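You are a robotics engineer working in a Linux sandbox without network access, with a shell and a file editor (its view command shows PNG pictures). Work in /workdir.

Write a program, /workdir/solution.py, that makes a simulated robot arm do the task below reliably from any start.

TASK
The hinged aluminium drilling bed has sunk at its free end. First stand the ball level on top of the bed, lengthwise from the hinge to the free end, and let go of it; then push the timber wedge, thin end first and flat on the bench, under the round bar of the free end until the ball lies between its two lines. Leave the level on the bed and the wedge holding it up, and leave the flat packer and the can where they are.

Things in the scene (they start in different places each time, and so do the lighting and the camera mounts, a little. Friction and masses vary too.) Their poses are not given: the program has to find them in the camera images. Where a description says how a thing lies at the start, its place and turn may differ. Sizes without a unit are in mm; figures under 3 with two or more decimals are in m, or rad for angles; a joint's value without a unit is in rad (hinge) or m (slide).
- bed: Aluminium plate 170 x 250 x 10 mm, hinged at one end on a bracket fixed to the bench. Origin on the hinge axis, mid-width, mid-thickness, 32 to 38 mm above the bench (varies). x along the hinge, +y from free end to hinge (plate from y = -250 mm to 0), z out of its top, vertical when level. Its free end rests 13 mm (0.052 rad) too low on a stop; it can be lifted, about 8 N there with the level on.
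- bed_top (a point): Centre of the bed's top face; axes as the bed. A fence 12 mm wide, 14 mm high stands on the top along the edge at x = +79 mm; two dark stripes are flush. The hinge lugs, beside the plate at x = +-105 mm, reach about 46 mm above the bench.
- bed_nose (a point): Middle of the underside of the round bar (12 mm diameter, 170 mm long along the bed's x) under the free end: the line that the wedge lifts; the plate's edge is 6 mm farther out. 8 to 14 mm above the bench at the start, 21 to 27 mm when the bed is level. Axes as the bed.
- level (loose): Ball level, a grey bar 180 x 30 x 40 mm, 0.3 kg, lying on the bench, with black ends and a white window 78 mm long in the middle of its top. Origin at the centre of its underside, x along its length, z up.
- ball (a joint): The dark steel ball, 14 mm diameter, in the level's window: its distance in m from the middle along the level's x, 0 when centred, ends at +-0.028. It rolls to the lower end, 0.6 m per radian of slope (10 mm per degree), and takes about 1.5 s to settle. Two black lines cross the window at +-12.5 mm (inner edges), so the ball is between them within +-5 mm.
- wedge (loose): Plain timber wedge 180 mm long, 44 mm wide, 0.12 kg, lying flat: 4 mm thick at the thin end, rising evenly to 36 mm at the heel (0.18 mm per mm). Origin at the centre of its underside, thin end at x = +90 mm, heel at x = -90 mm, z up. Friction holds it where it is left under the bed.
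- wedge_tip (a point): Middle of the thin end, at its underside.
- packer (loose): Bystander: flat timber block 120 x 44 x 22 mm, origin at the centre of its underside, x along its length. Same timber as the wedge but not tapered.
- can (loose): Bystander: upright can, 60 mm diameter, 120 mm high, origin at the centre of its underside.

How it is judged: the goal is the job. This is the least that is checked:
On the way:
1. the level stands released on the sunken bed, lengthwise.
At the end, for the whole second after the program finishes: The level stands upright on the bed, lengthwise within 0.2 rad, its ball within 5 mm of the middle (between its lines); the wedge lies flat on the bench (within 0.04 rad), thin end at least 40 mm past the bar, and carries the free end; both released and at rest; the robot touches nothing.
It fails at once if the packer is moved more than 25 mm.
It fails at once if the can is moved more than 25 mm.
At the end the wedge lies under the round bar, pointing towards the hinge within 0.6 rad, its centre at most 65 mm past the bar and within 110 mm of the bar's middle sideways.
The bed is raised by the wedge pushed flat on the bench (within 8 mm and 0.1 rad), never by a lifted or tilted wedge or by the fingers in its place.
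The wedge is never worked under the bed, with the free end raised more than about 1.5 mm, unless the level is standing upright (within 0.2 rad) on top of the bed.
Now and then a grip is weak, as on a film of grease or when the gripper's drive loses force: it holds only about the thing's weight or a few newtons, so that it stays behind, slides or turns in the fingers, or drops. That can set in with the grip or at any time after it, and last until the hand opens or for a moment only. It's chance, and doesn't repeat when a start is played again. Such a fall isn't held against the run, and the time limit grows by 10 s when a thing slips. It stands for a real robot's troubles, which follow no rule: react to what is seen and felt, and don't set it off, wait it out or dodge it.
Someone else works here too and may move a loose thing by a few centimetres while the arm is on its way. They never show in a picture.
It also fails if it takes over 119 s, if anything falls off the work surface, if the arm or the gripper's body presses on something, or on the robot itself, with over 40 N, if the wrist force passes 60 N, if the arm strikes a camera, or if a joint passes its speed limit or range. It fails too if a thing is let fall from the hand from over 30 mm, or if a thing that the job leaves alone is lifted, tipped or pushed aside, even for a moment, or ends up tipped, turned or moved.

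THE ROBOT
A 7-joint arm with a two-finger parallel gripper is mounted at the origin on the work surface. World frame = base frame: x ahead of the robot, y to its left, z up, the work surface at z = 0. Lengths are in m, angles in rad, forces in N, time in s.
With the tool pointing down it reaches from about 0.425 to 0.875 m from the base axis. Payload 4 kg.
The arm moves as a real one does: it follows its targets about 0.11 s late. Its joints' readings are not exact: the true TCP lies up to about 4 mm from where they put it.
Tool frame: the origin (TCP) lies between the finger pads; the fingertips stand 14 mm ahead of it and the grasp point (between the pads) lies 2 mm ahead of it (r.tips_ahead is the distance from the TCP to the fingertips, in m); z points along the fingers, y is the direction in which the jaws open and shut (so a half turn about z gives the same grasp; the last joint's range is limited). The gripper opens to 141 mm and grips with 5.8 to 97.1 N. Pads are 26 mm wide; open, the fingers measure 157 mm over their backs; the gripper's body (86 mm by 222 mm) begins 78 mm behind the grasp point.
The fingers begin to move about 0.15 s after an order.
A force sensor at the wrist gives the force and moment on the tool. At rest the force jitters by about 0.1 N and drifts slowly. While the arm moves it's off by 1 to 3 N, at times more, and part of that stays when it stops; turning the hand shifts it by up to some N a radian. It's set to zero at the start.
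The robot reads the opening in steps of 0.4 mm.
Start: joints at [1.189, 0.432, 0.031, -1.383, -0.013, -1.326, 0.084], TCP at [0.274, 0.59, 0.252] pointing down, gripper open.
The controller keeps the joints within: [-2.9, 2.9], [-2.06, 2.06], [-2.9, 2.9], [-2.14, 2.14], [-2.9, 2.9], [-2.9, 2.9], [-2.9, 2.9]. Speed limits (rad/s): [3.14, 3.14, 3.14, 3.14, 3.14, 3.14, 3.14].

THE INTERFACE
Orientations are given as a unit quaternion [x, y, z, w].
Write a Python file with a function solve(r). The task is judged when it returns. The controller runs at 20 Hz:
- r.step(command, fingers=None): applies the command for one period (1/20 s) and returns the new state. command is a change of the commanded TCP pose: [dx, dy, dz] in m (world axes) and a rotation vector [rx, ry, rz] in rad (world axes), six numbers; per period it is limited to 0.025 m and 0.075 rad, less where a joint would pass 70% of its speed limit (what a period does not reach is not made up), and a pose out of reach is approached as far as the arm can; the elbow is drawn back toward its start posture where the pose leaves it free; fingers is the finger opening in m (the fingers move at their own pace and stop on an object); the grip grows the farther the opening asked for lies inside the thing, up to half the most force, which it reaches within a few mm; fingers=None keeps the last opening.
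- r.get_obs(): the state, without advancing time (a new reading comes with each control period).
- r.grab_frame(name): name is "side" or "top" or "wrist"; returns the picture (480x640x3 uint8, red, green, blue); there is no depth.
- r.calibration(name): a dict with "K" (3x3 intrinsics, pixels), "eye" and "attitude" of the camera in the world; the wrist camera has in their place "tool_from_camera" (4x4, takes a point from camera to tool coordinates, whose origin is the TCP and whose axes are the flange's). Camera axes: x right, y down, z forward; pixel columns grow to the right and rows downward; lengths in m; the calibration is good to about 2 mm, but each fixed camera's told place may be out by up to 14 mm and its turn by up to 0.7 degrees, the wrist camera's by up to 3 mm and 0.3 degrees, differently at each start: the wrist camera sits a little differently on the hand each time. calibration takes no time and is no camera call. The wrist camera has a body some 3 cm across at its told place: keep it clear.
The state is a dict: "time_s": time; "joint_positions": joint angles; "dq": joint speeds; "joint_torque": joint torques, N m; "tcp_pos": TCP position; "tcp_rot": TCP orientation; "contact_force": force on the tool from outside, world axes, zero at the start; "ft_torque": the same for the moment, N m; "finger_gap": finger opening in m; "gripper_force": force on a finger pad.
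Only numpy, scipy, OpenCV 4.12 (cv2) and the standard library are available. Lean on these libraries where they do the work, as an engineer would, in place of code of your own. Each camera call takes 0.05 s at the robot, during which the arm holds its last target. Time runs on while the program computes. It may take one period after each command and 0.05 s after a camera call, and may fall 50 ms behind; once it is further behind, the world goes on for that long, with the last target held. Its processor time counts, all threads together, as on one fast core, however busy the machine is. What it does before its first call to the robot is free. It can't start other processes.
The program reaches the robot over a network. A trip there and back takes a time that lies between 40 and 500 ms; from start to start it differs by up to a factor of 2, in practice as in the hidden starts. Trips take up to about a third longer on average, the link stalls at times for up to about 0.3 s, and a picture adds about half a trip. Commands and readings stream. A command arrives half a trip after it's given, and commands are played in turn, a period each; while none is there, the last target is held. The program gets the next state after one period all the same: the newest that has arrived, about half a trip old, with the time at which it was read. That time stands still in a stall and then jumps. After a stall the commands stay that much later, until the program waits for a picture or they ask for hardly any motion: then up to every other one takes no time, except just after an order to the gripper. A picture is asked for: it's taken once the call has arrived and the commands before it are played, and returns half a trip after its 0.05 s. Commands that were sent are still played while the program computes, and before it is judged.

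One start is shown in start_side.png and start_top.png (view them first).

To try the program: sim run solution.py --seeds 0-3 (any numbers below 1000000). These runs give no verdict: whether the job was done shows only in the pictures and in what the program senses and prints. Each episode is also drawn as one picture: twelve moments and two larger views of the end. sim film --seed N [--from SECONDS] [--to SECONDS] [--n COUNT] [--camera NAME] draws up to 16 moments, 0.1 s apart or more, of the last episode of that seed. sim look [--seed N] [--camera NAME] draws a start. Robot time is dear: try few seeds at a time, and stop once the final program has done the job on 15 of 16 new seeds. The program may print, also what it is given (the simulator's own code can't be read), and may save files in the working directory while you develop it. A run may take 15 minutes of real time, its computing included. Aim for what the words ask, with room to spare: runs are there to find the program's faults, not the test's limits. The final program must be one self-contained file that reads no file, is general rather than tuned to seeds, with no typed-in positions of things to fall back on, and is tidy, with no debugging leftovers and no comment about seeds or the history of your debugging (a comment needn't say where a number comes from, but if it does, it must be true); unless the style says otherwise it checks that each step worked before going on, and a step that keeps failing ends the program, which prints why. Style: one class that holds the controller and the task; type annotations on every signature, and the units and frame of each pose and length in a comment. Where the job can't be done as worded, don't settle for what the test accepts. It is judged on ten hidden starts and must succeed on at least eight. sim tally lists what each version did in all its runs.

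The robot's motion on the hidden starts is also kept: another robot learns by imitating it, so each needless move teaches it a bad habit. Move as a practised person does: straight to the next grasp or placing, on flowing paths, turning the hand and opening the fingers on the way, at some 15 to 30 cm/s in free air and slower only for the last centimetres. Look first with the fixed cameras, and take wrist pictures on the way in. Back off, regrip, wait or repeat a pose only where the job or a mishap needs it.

View /workdir/start_side.png

View /workdir/start_top.png

```bash
cd /workdir; ls -la; sim --help; sim run --help; sim look --help; sim film --help; nproc; python3 -V
```

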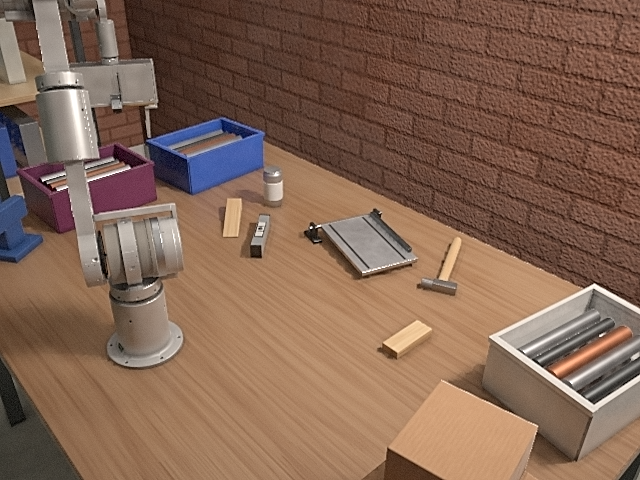

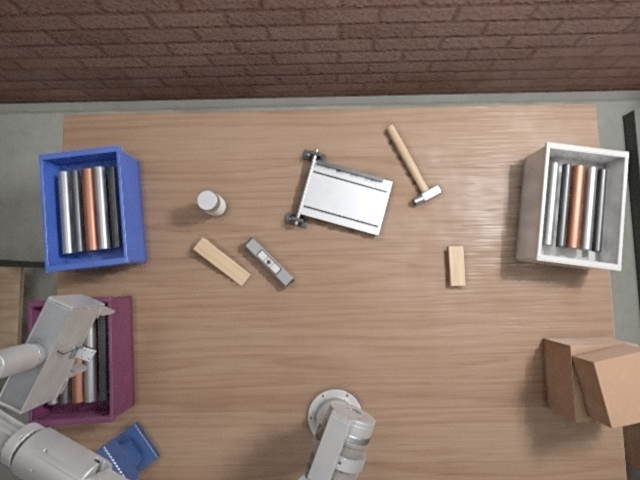

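```text
total 924
drwxr-xr-x  3 agent agent   4096 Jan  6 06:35 .
drwxr-xr-x 23 root  root    4096 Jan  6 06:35 ..
drwxr-xr-x  2 agent agent   4096 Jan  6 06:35 pics
-rw-r--r--  1 agent agent 529927 Jan  1  1970 start_side.png
-rw-r--r--  1 agent agent 400814 Jan  1  1970 start_top.png
usage: sim [-h] {run,look,film,tally} ...

positional arguments:
  {run,look,film,tally}

options:
  -h, --help            show this help message and exit
usage: sim run [-h] [--seeds SEEDS] [--film] program

positional arguments:
  program

options:
  -h, --help     show this help message and exit
  --seeds SEEDS
  --film
usage: sim look [-h] [--seed SEED] [--camera CAMERA]

options:
  -h, --help       show this help message and exit
  --seed SEED
  --camera CAMERA
usage: sim film [-h] [--seed SEED] [--from START] [--to STOP] [--n N]
                [--camera CAMERA]

options:
  -h, --help       show this help message and exit
  --seed SEED
  --from START
  --to STOP
  --n N
  --camera CAMERA
4
Python 3.13.15
```

```bash
cd /workdir; for s in 0 1 2 3 4 5 6 7; do sim look --seed $s --camera top; done; sim look --seed 1; sim look --seed 1 --camera wrist; ls -la pics; python3 -c "import cv2,scipy,numpy;print(cv2.__version__,scipy.__version__,numpy.__version__)"; sim tally
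```

```text
picture: /workdir/pics/look_1.png
picture: /workdir/pics/look_2.png
picture: /workdir/pics/look_3.png
picture: /workdir/pics/look_4.png
picture: /workdir/pics/look_5.png
picture: /workdir/pics/look_6.png
picture: /workdir/pics/look_7.png
picture: /workdir/pics/look_8.png
picture: /workdir/pics/look_9.png
picture: /workdir/pics/look_10.png
total 3956
drwxr-xr-x 2 agent agent   4096 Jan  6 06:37 .
drwxr-xr-x 3 agent agent   4096 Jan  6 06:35 ..
-rw-r--r-- 1 agent agent 390583 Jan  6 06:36 look_1.png
-rw-r--r-- 1 agent agent 407397 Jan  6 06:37 look_10.png
-rw-r--r-- 1 agent agent 390280 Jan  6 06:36 look_2.png
-rw-r--r-- 1 agent agent 396881 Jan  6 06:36 look_3.png
-rw-r--r-- 1 agent agent 399968 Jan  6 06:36 look_4.png
-rw-r--r-- 1 agent agent 394302 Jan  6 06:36 look_5.png
-rw-r--r-- 1 agent agent 389034 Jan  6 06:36 look_6.png
-rw-r--r-- 1 agent agent 394598 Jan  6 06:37 look_7.png
-rw-r--r-- 1 agent agent 385761 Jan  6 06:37 look_8.png
-rw-r--r-- 1 agent agent 474149 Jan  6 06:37 look_9.png
4.12.0 1.16.1 2.3.5
no runs yet
```

```bash
cd /workdir; python3 -c "
import cv2,numpy as np
I=[cv2.imread(f'pics/look_{i}.png') for i in range(1,9)]
print([i.shape for i in I])
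cv2.imwrite('m.png',np.vstack([np.hstack(I[0:2]),np.hstack(I[2:4])]))
cv2.imwrite('m2.png',np.vstack([np.hstack(I[4:6]),np.hstack(I[6:8])]))
cv2.imwrite('m3.png',np.hstack([cv2.imread('pics/look_9.png'),cv2.imread('pics/look_10.png')]))
"
```

View /workdir/m.png

View /workdir/m2.png

View /workdir/m3.png

```text
[(480, 640, 3), (480, 640, 3), (480, 640, 3), (480, 640, 3), (480, 640, 3), (480, 640, 3), (480, 640, 3), (480, 640, 3)]
```

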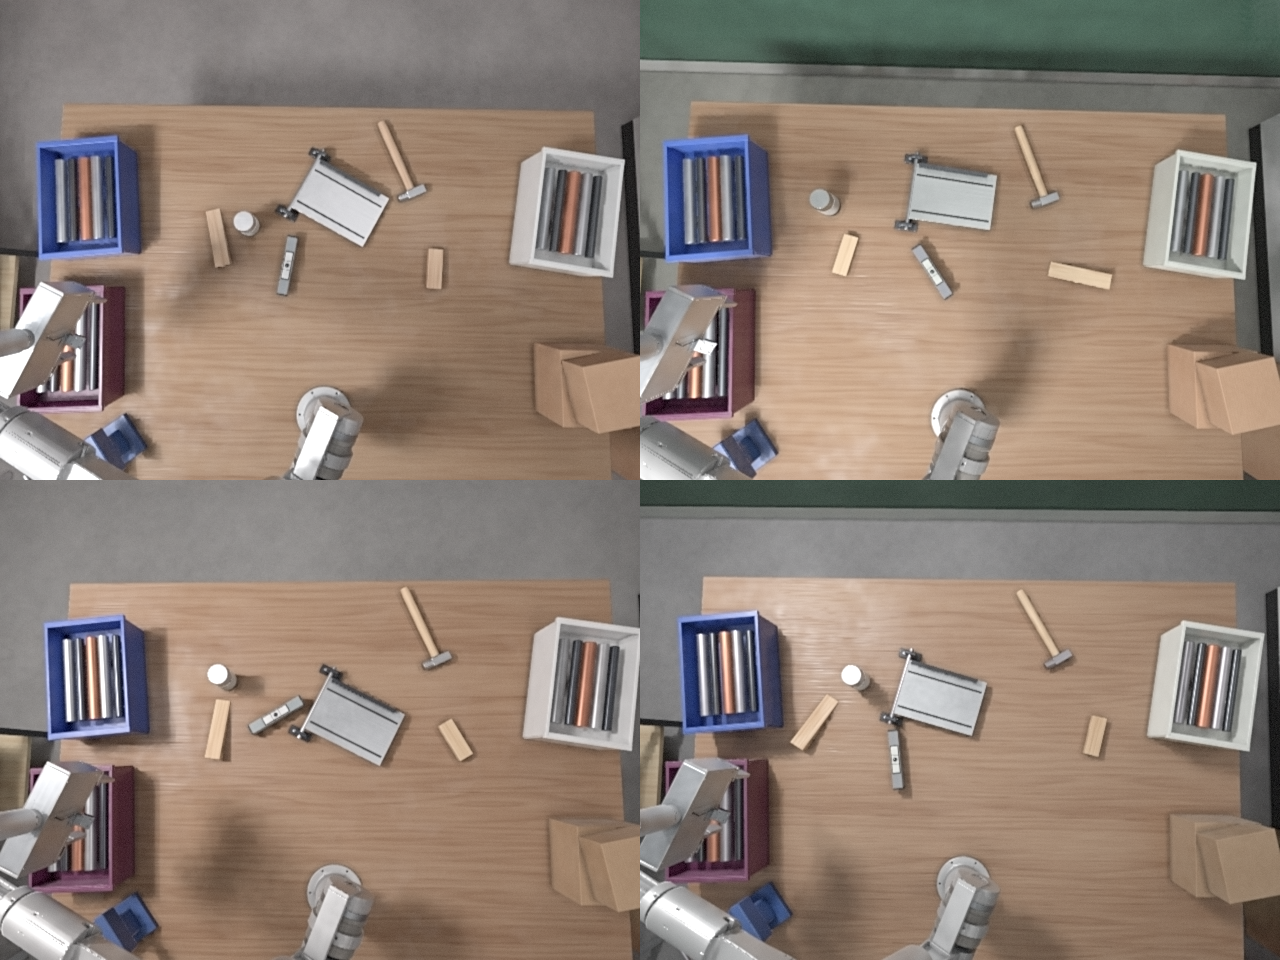

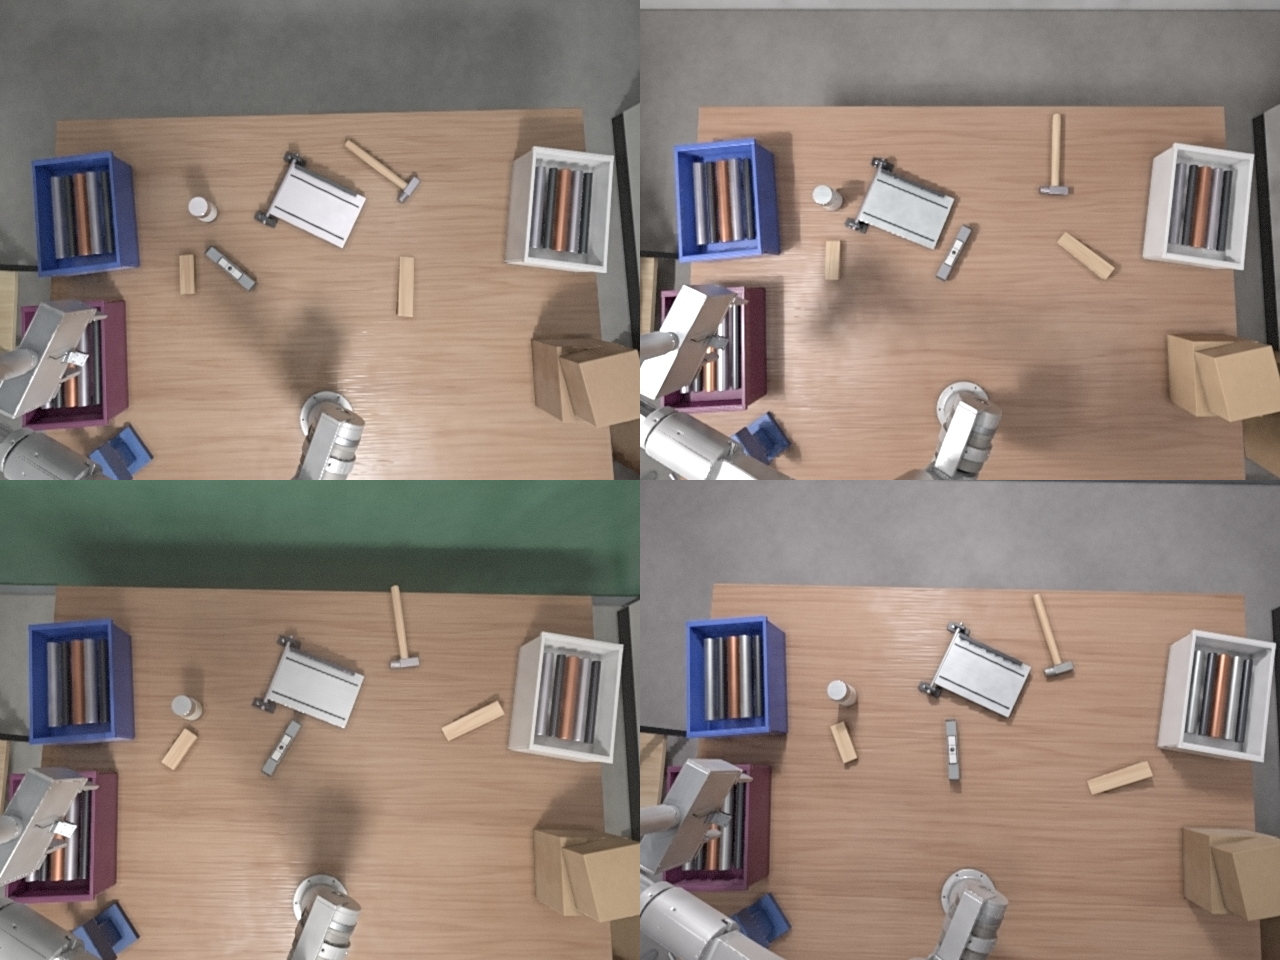

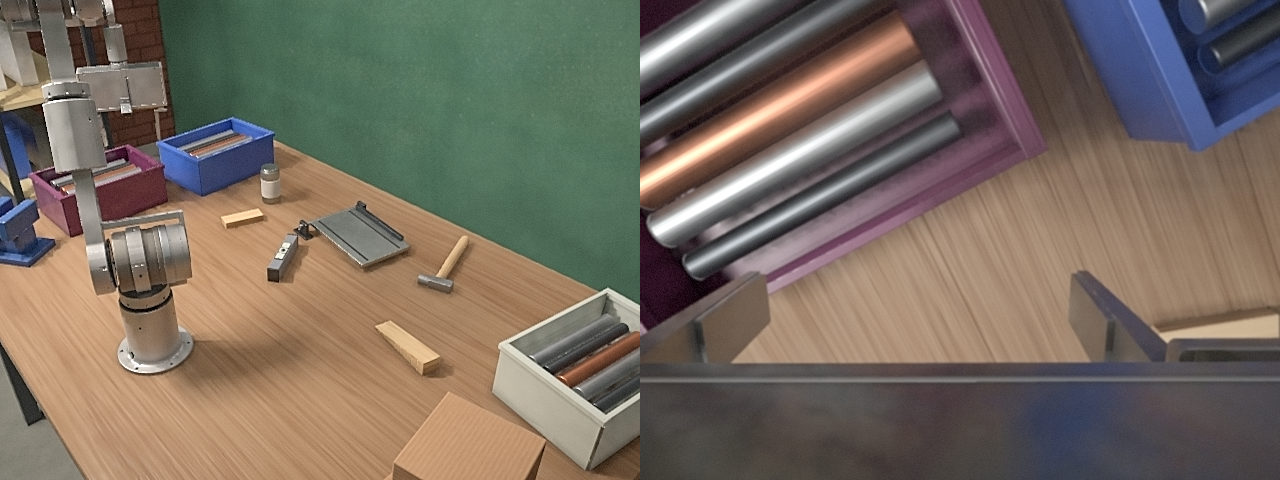

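```bash
cd /workdir; mkdir -p data; cat > cap.py <<'E'
import numpy as np, cv2, pickle, time, os
def solve(r):
    o=r.get_obs()
    d={'obs':o,'cal':{n:r.calibration(n) for n in('top','side','wrist')}}
    for n in('top','side','wrist'):
        d[n]=r.grab_frame(n)
        print(n,r.get_obs()['time_s'])
    k=len([f for f in os.listdir('/workdir/data') if f.startswith('s_')])
    name='/workdir/data/s_%d.pkl'%(int(d['top'].astype(int).sum())%1000000)
    pickle.dump(d,open(name,'wb'))
    print(name)
    np.set_printoptions(precision=4,suppress=True)
    print(o,d['cal'],r.tips_ahead,[a for a in dir(r) if not a.startswith('_')])
E
time sim run cap.py --seeds 0-1; ls data
```

```text
seed 0: ran (2.24 s)
  peaks (forces smoothed over 0.04 s; joint_speed as a share of its limit): {'wrist_N': 0.04, 'joint_speed': 0.0}
  printed:
    top 0.2167
    side 0.5583
    wrist 0.8667
    /workdir/data/s_911892.pkl
    {'time_s': 0.0, 'joint_positions': array([ 1.1867,  0.4325,  0.0343, -1.3834, -0.0098, -1.3235,  0.0858]), 'dq': array([-0.0021, -0.0012, -0.0016,  0.0001,  0.0008,  0.0034,  0.0005]), 'joint_torque': array([ -0.286 , -44.1126,  -1.8482,  18.8281,  -1.2493,  -0.1115,
             0.0385]), 'tcp_pos': array([0.2725, 0.5911, 0.2521]), 'tcp_rot': array([ 0.8434,  0.5373, -0.0005, -0.0027]), 'contact_force': array([0., 0., 0.]), 'ft_torque': array([-0.0029, -0.0019, -0.0043]), 'gripper_force': 0.0, 'finger_gap': 0.14052499999999998} {'top': {'K': array([[407.5944,   0.    , 318.308 ],
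           [  0.    , 407.5944, 241.1159],
           [  0.    ,   0.    ,   1.    ]]), 'eye': array([0.4087, 0.0217, 1.2639]), 'attitude': array([ 0.7083, -0.7045,  0.0306, -0.0316])}, 'side': {'K': array([[591.3384,   0.    , 316.7005],
           [  0.    , 591.3384, 241.1808],
           [  0.    ,   0.    ,   1.    ]]), 'eye': array([-0.3894, -0.99  ,  0.891 ]), 'attitude': array([ 0.8146, -0.3186,  0.1667, -0.455 ])}, 'wrist': {'K': array([[446.0854,   0.    , 320.522 ],
           [  0.    , 446.0854, 237.5416],
           [  0.    ,   0.    ,   1.    ]]), 'tool_from_camera': array([[ 0.0004, -0.9705, -0.2411,  0.0745],
           [ 1.    ,  0.0002,  0.0009,  0.0169],
           [-0.0008, -0.2411,  0.9705, -0.1831],
           [ 0.    ,  0.    ,  0.    ,  1.    ]])}} 0.014 ['IKError', 'calibration', 'get_obs', 'grab_frame', 'step', 'tips_ahead']
seed 1: ran (2.32 s)
  peaks (forces smoothed over 0.04 s; joint_speed as a share of its limit): {'wrist_N': 0.04, 'joint_speed': 0.0}
  printed:
    top 0.2333
    side 0.575
    wrist 0.9
    /workdir/data/s_230594.pkl
    {'time_s': 0.0, 'joint_positions': array([ 1.1867,  0.4325,  0.0342, -1.3834, -0.0098, -1.3234,  0.0857]), 'dq': array([-0.0018, -0.0005,  0.0024,  0.0019,  0.0011,  0.0018,  0.0011]), 'joint_torque': array([ -0.2804, -44.0708,  -1.8281,  18.8779,  -1.212 ,  -0.0954,
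             0.0379]), 'tcp_pos': array([0.2725, 0.5911, 0.2521]), 'tcp_rot': array([ 0.8434,  0.5373, -0.0005, -0.0027]), 'contact_force': array([0., 0., 0.]), 'ft_torque': array([ 0.0043, -0.0097,  0.0029]), 'gripper_force': 0.0, 'finger_gap': 0.14052499999999998} {'top': {'K': array([[407.5944,   0.    , 318.308 ],
           [  0.    , 407.5944, 241.1159],
           [  0.    ,   0.    ,   1.    ]]), 'eye': array([0.3981, 0.0454, 1.2394]), 'attitude': array([ 0.7118, -0.7008,  0.0388, -0.0261])}, 'side': {'K': array([[591.3384,   0.    , 316.7005],
           [  0.    , 591.3384, 241.1808],
           [  0.    ,   0.    ,   1.    ]]), 'eye': array([-0.3727, -0.9934,  0.8878]), 'attitude': array([ 0.8183, -0.3073,  0.1669, -0.4562])}, 'wrist': {'K': array([[446.0854,   0.    , 320.522 ],
           [  0.    , 446.0854, 237.5416],
           [  0.    ,   0.    ,   1.    ]]), 'tool_from_camera': array([[ 0.0004, -0.9705, -0.2411,  0.0745],
           [ 1.    ,  0.0002,  0.0009,  0.0169],
           [-0.0008, -0.2411,  0.9705, -0.1831],
           [ 0.    ,  0.    ,  0.    ,  1.    ]])}} 0.014 ['IKError', 'calibration', 'get_obs', 'grab_frame', 'step', 'tips_ahead']
2 run
s_230594.pkl
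s_911892.pkl

real	0m12.275s
user	0m0.075s
sys	0m0.008s
```

```bash
cd /workdir; mkdir -p looks; for s in 0 1 2 3 4 5 6 7; do cp pics/look_$((s+1)).png looks/top_$s.png; done; time (for s in $(seq 8 43); do f=$(sim look --seed $s --camera top | awk '{print $2}'); cp $f looks/top_$s.png; done); python3 -c "
import cv2,numpy as np
I=[cv2.imread(f'looks/top_{i}.png')[100:340,110:560] for i in range(8,44)]
for k,i in enumerate(I): cv2.putText(i,str(k+8),(5,230),0,0.6,(0,0,255),2)
for n in range(2):
  cv2.imwrite(f'm{n}.png',np.vstack([np.hstack(I[18*n+3*j:18*n+3*j+3]) for j in range(6)]))
"
```

View /workdir/m0.png

View /workdir/m1.png

```text

real	2m34.143s
user	0m2.097s
sys	0m0.773s
```

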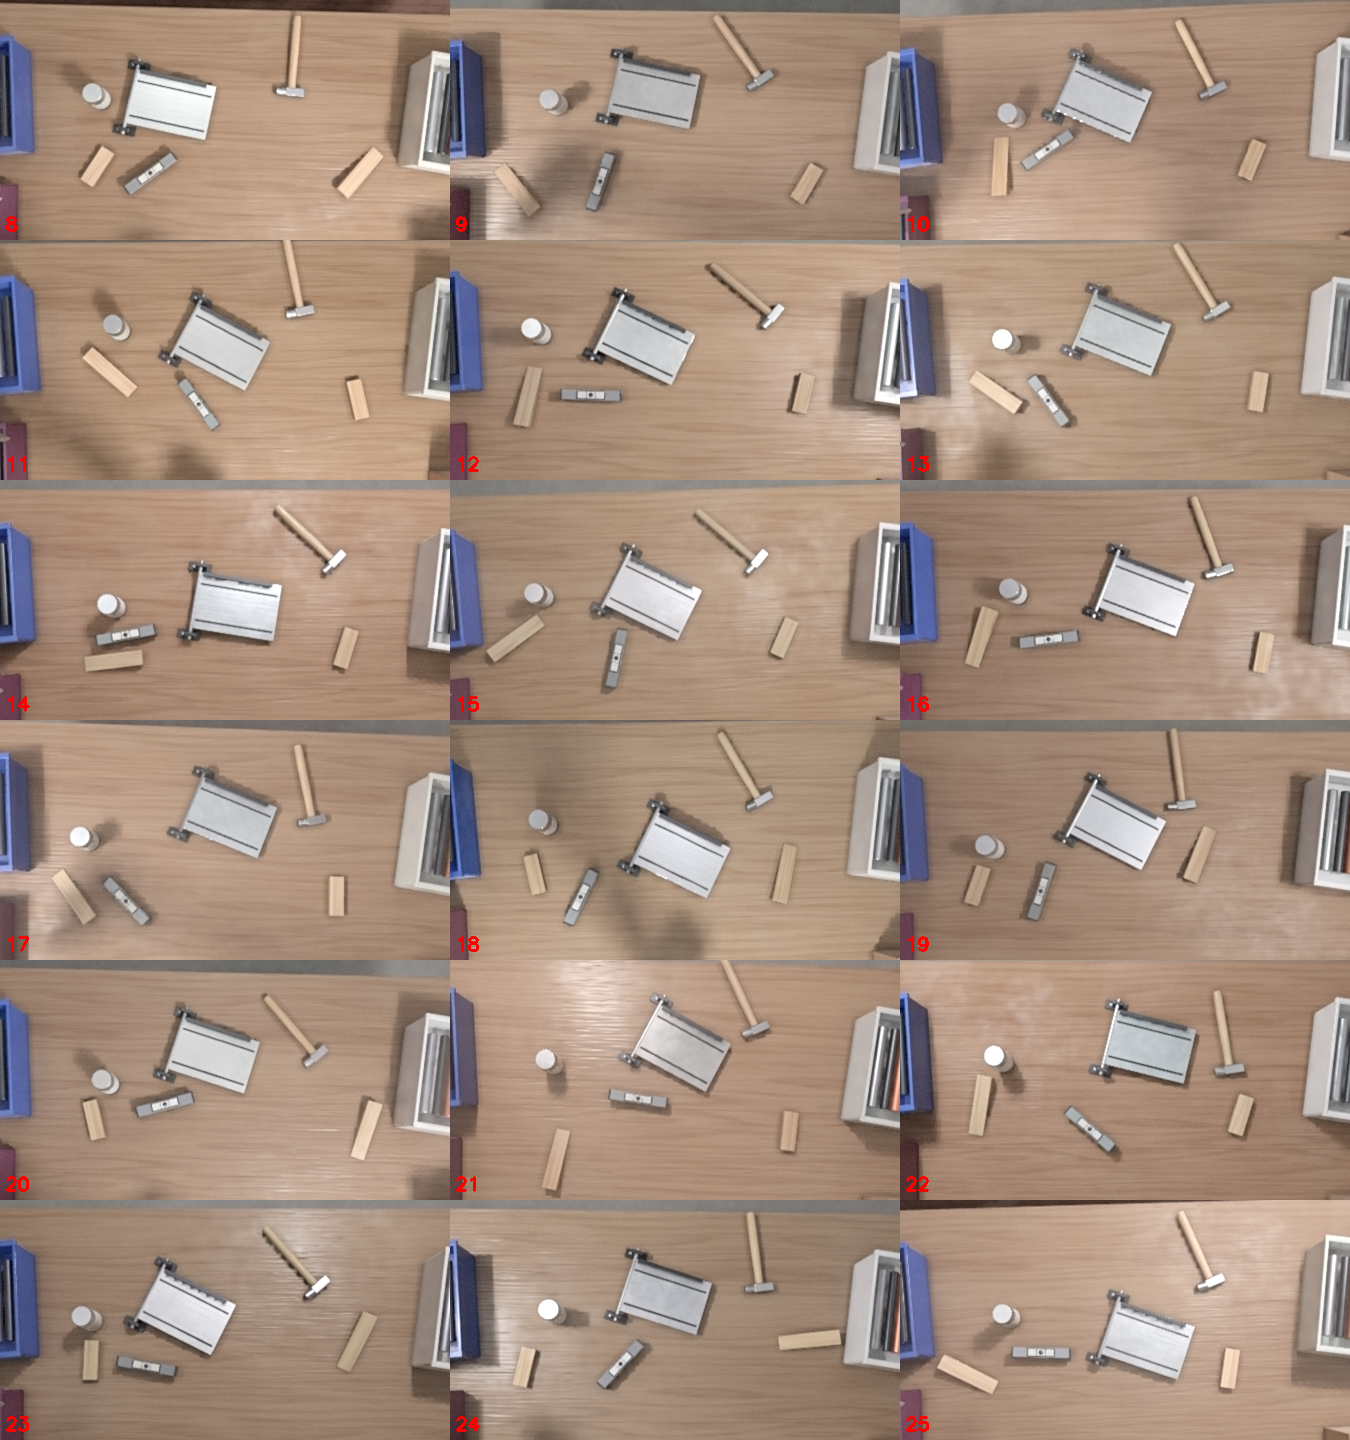

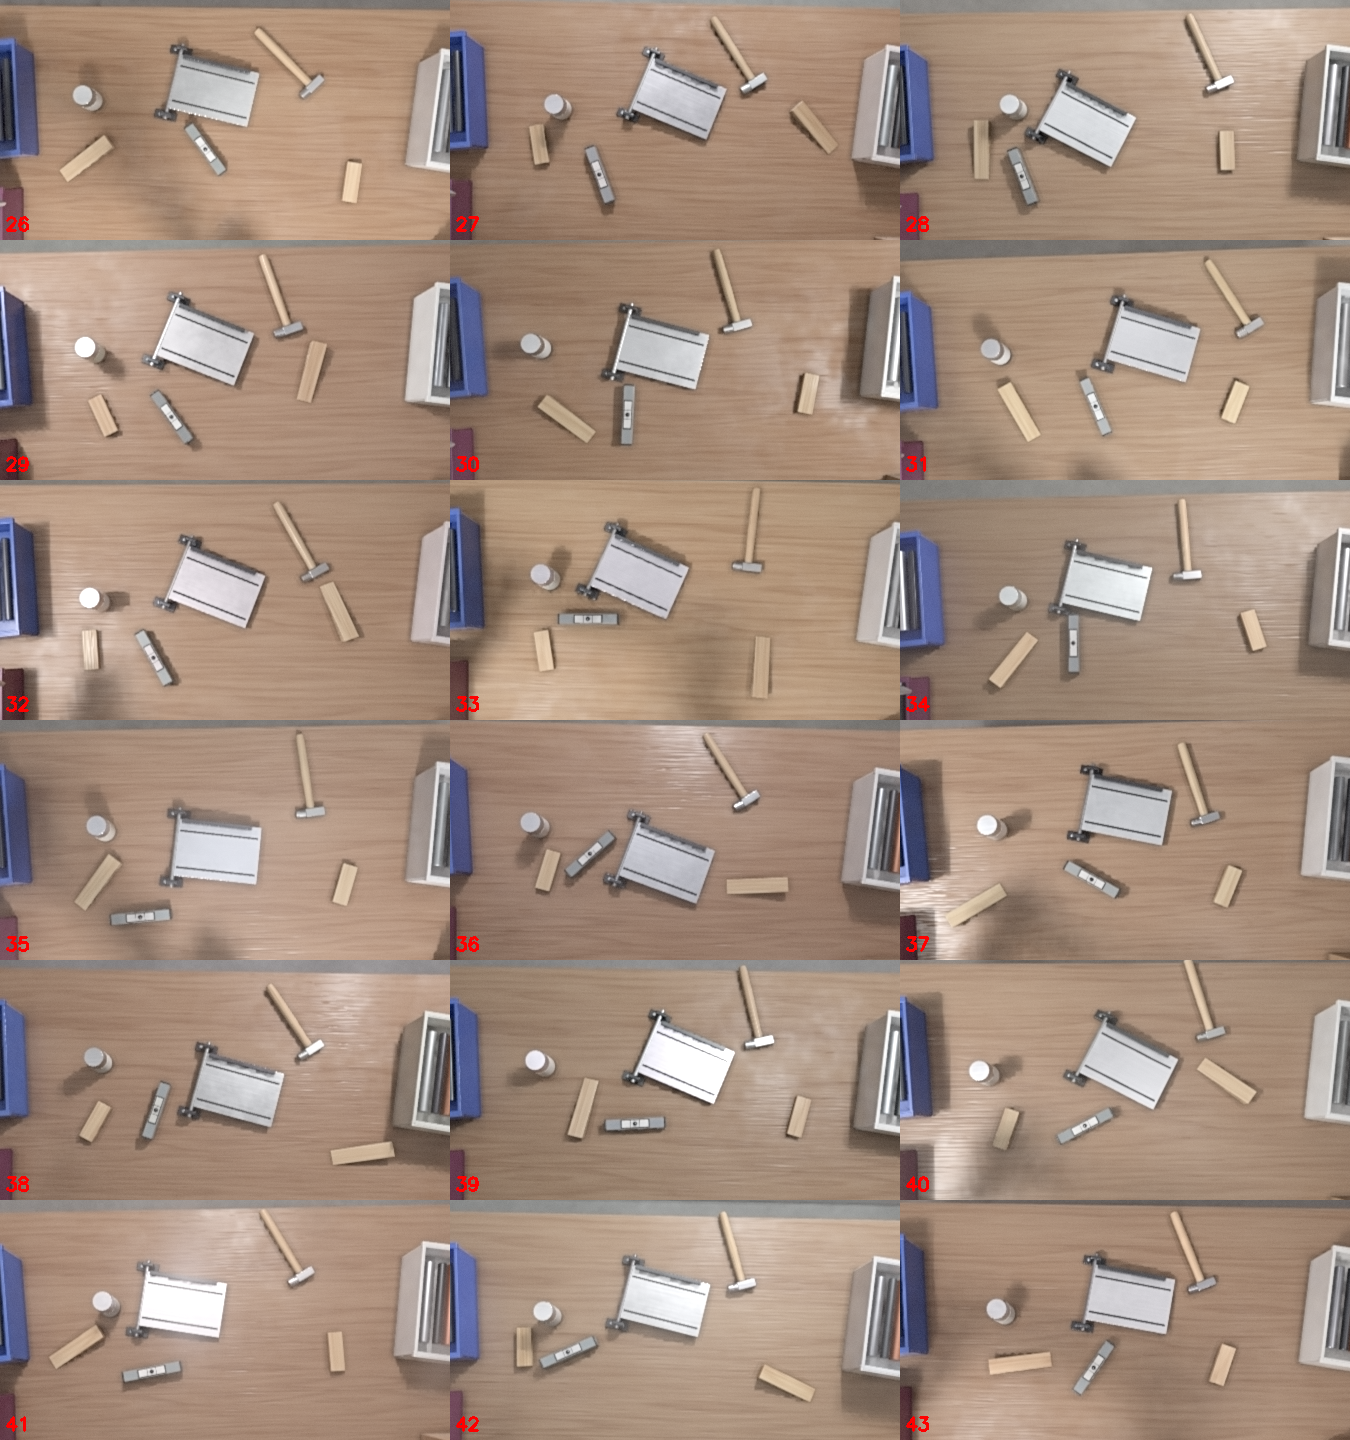

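```bash
cd /workdir; cat > t1.py <<'E'
import cv2,numpy as np
rows=[]
for s in [0,9,17,18,33,37,40]:
    im=cv2.imread(f'looks/top_{s}.png')[100:340,110:560]
    f=cv2.GaussianBlur(im.astype(np.float32),(0,0),0.8)
    B,G,R=cv2.split(f)
    sat=(R-B)/(R+B+1)
    k=np.median((G-B)/(R-B+1e-3))
    y=((G-B)-k*(R-B))/(R+G+B)*3
    print(s,k,np.median(sat))
    g=lambda a:cv2.cvtColor(np.clip(a,0,255).astype(np.uint8),cv2.COLOR_GRAY2BGR)
    rows.append(np.hstack([im,g(sat/np.median(sat)*160),g(100+y*2000)]))
cv2.imwrite('m.png',np.vstack(rows))
E
python3 t1.py
```

View /workdir/m.png

```text
0 0.44157615 0.17580996
9 0.43820858 0.16370007
17 0.42446157 0.16127254
18 0.48263586 0.16132534
33 0.48288187 0.17899123
37 0.42813736 0.16353157
40 0.44028595 0.15095958
```

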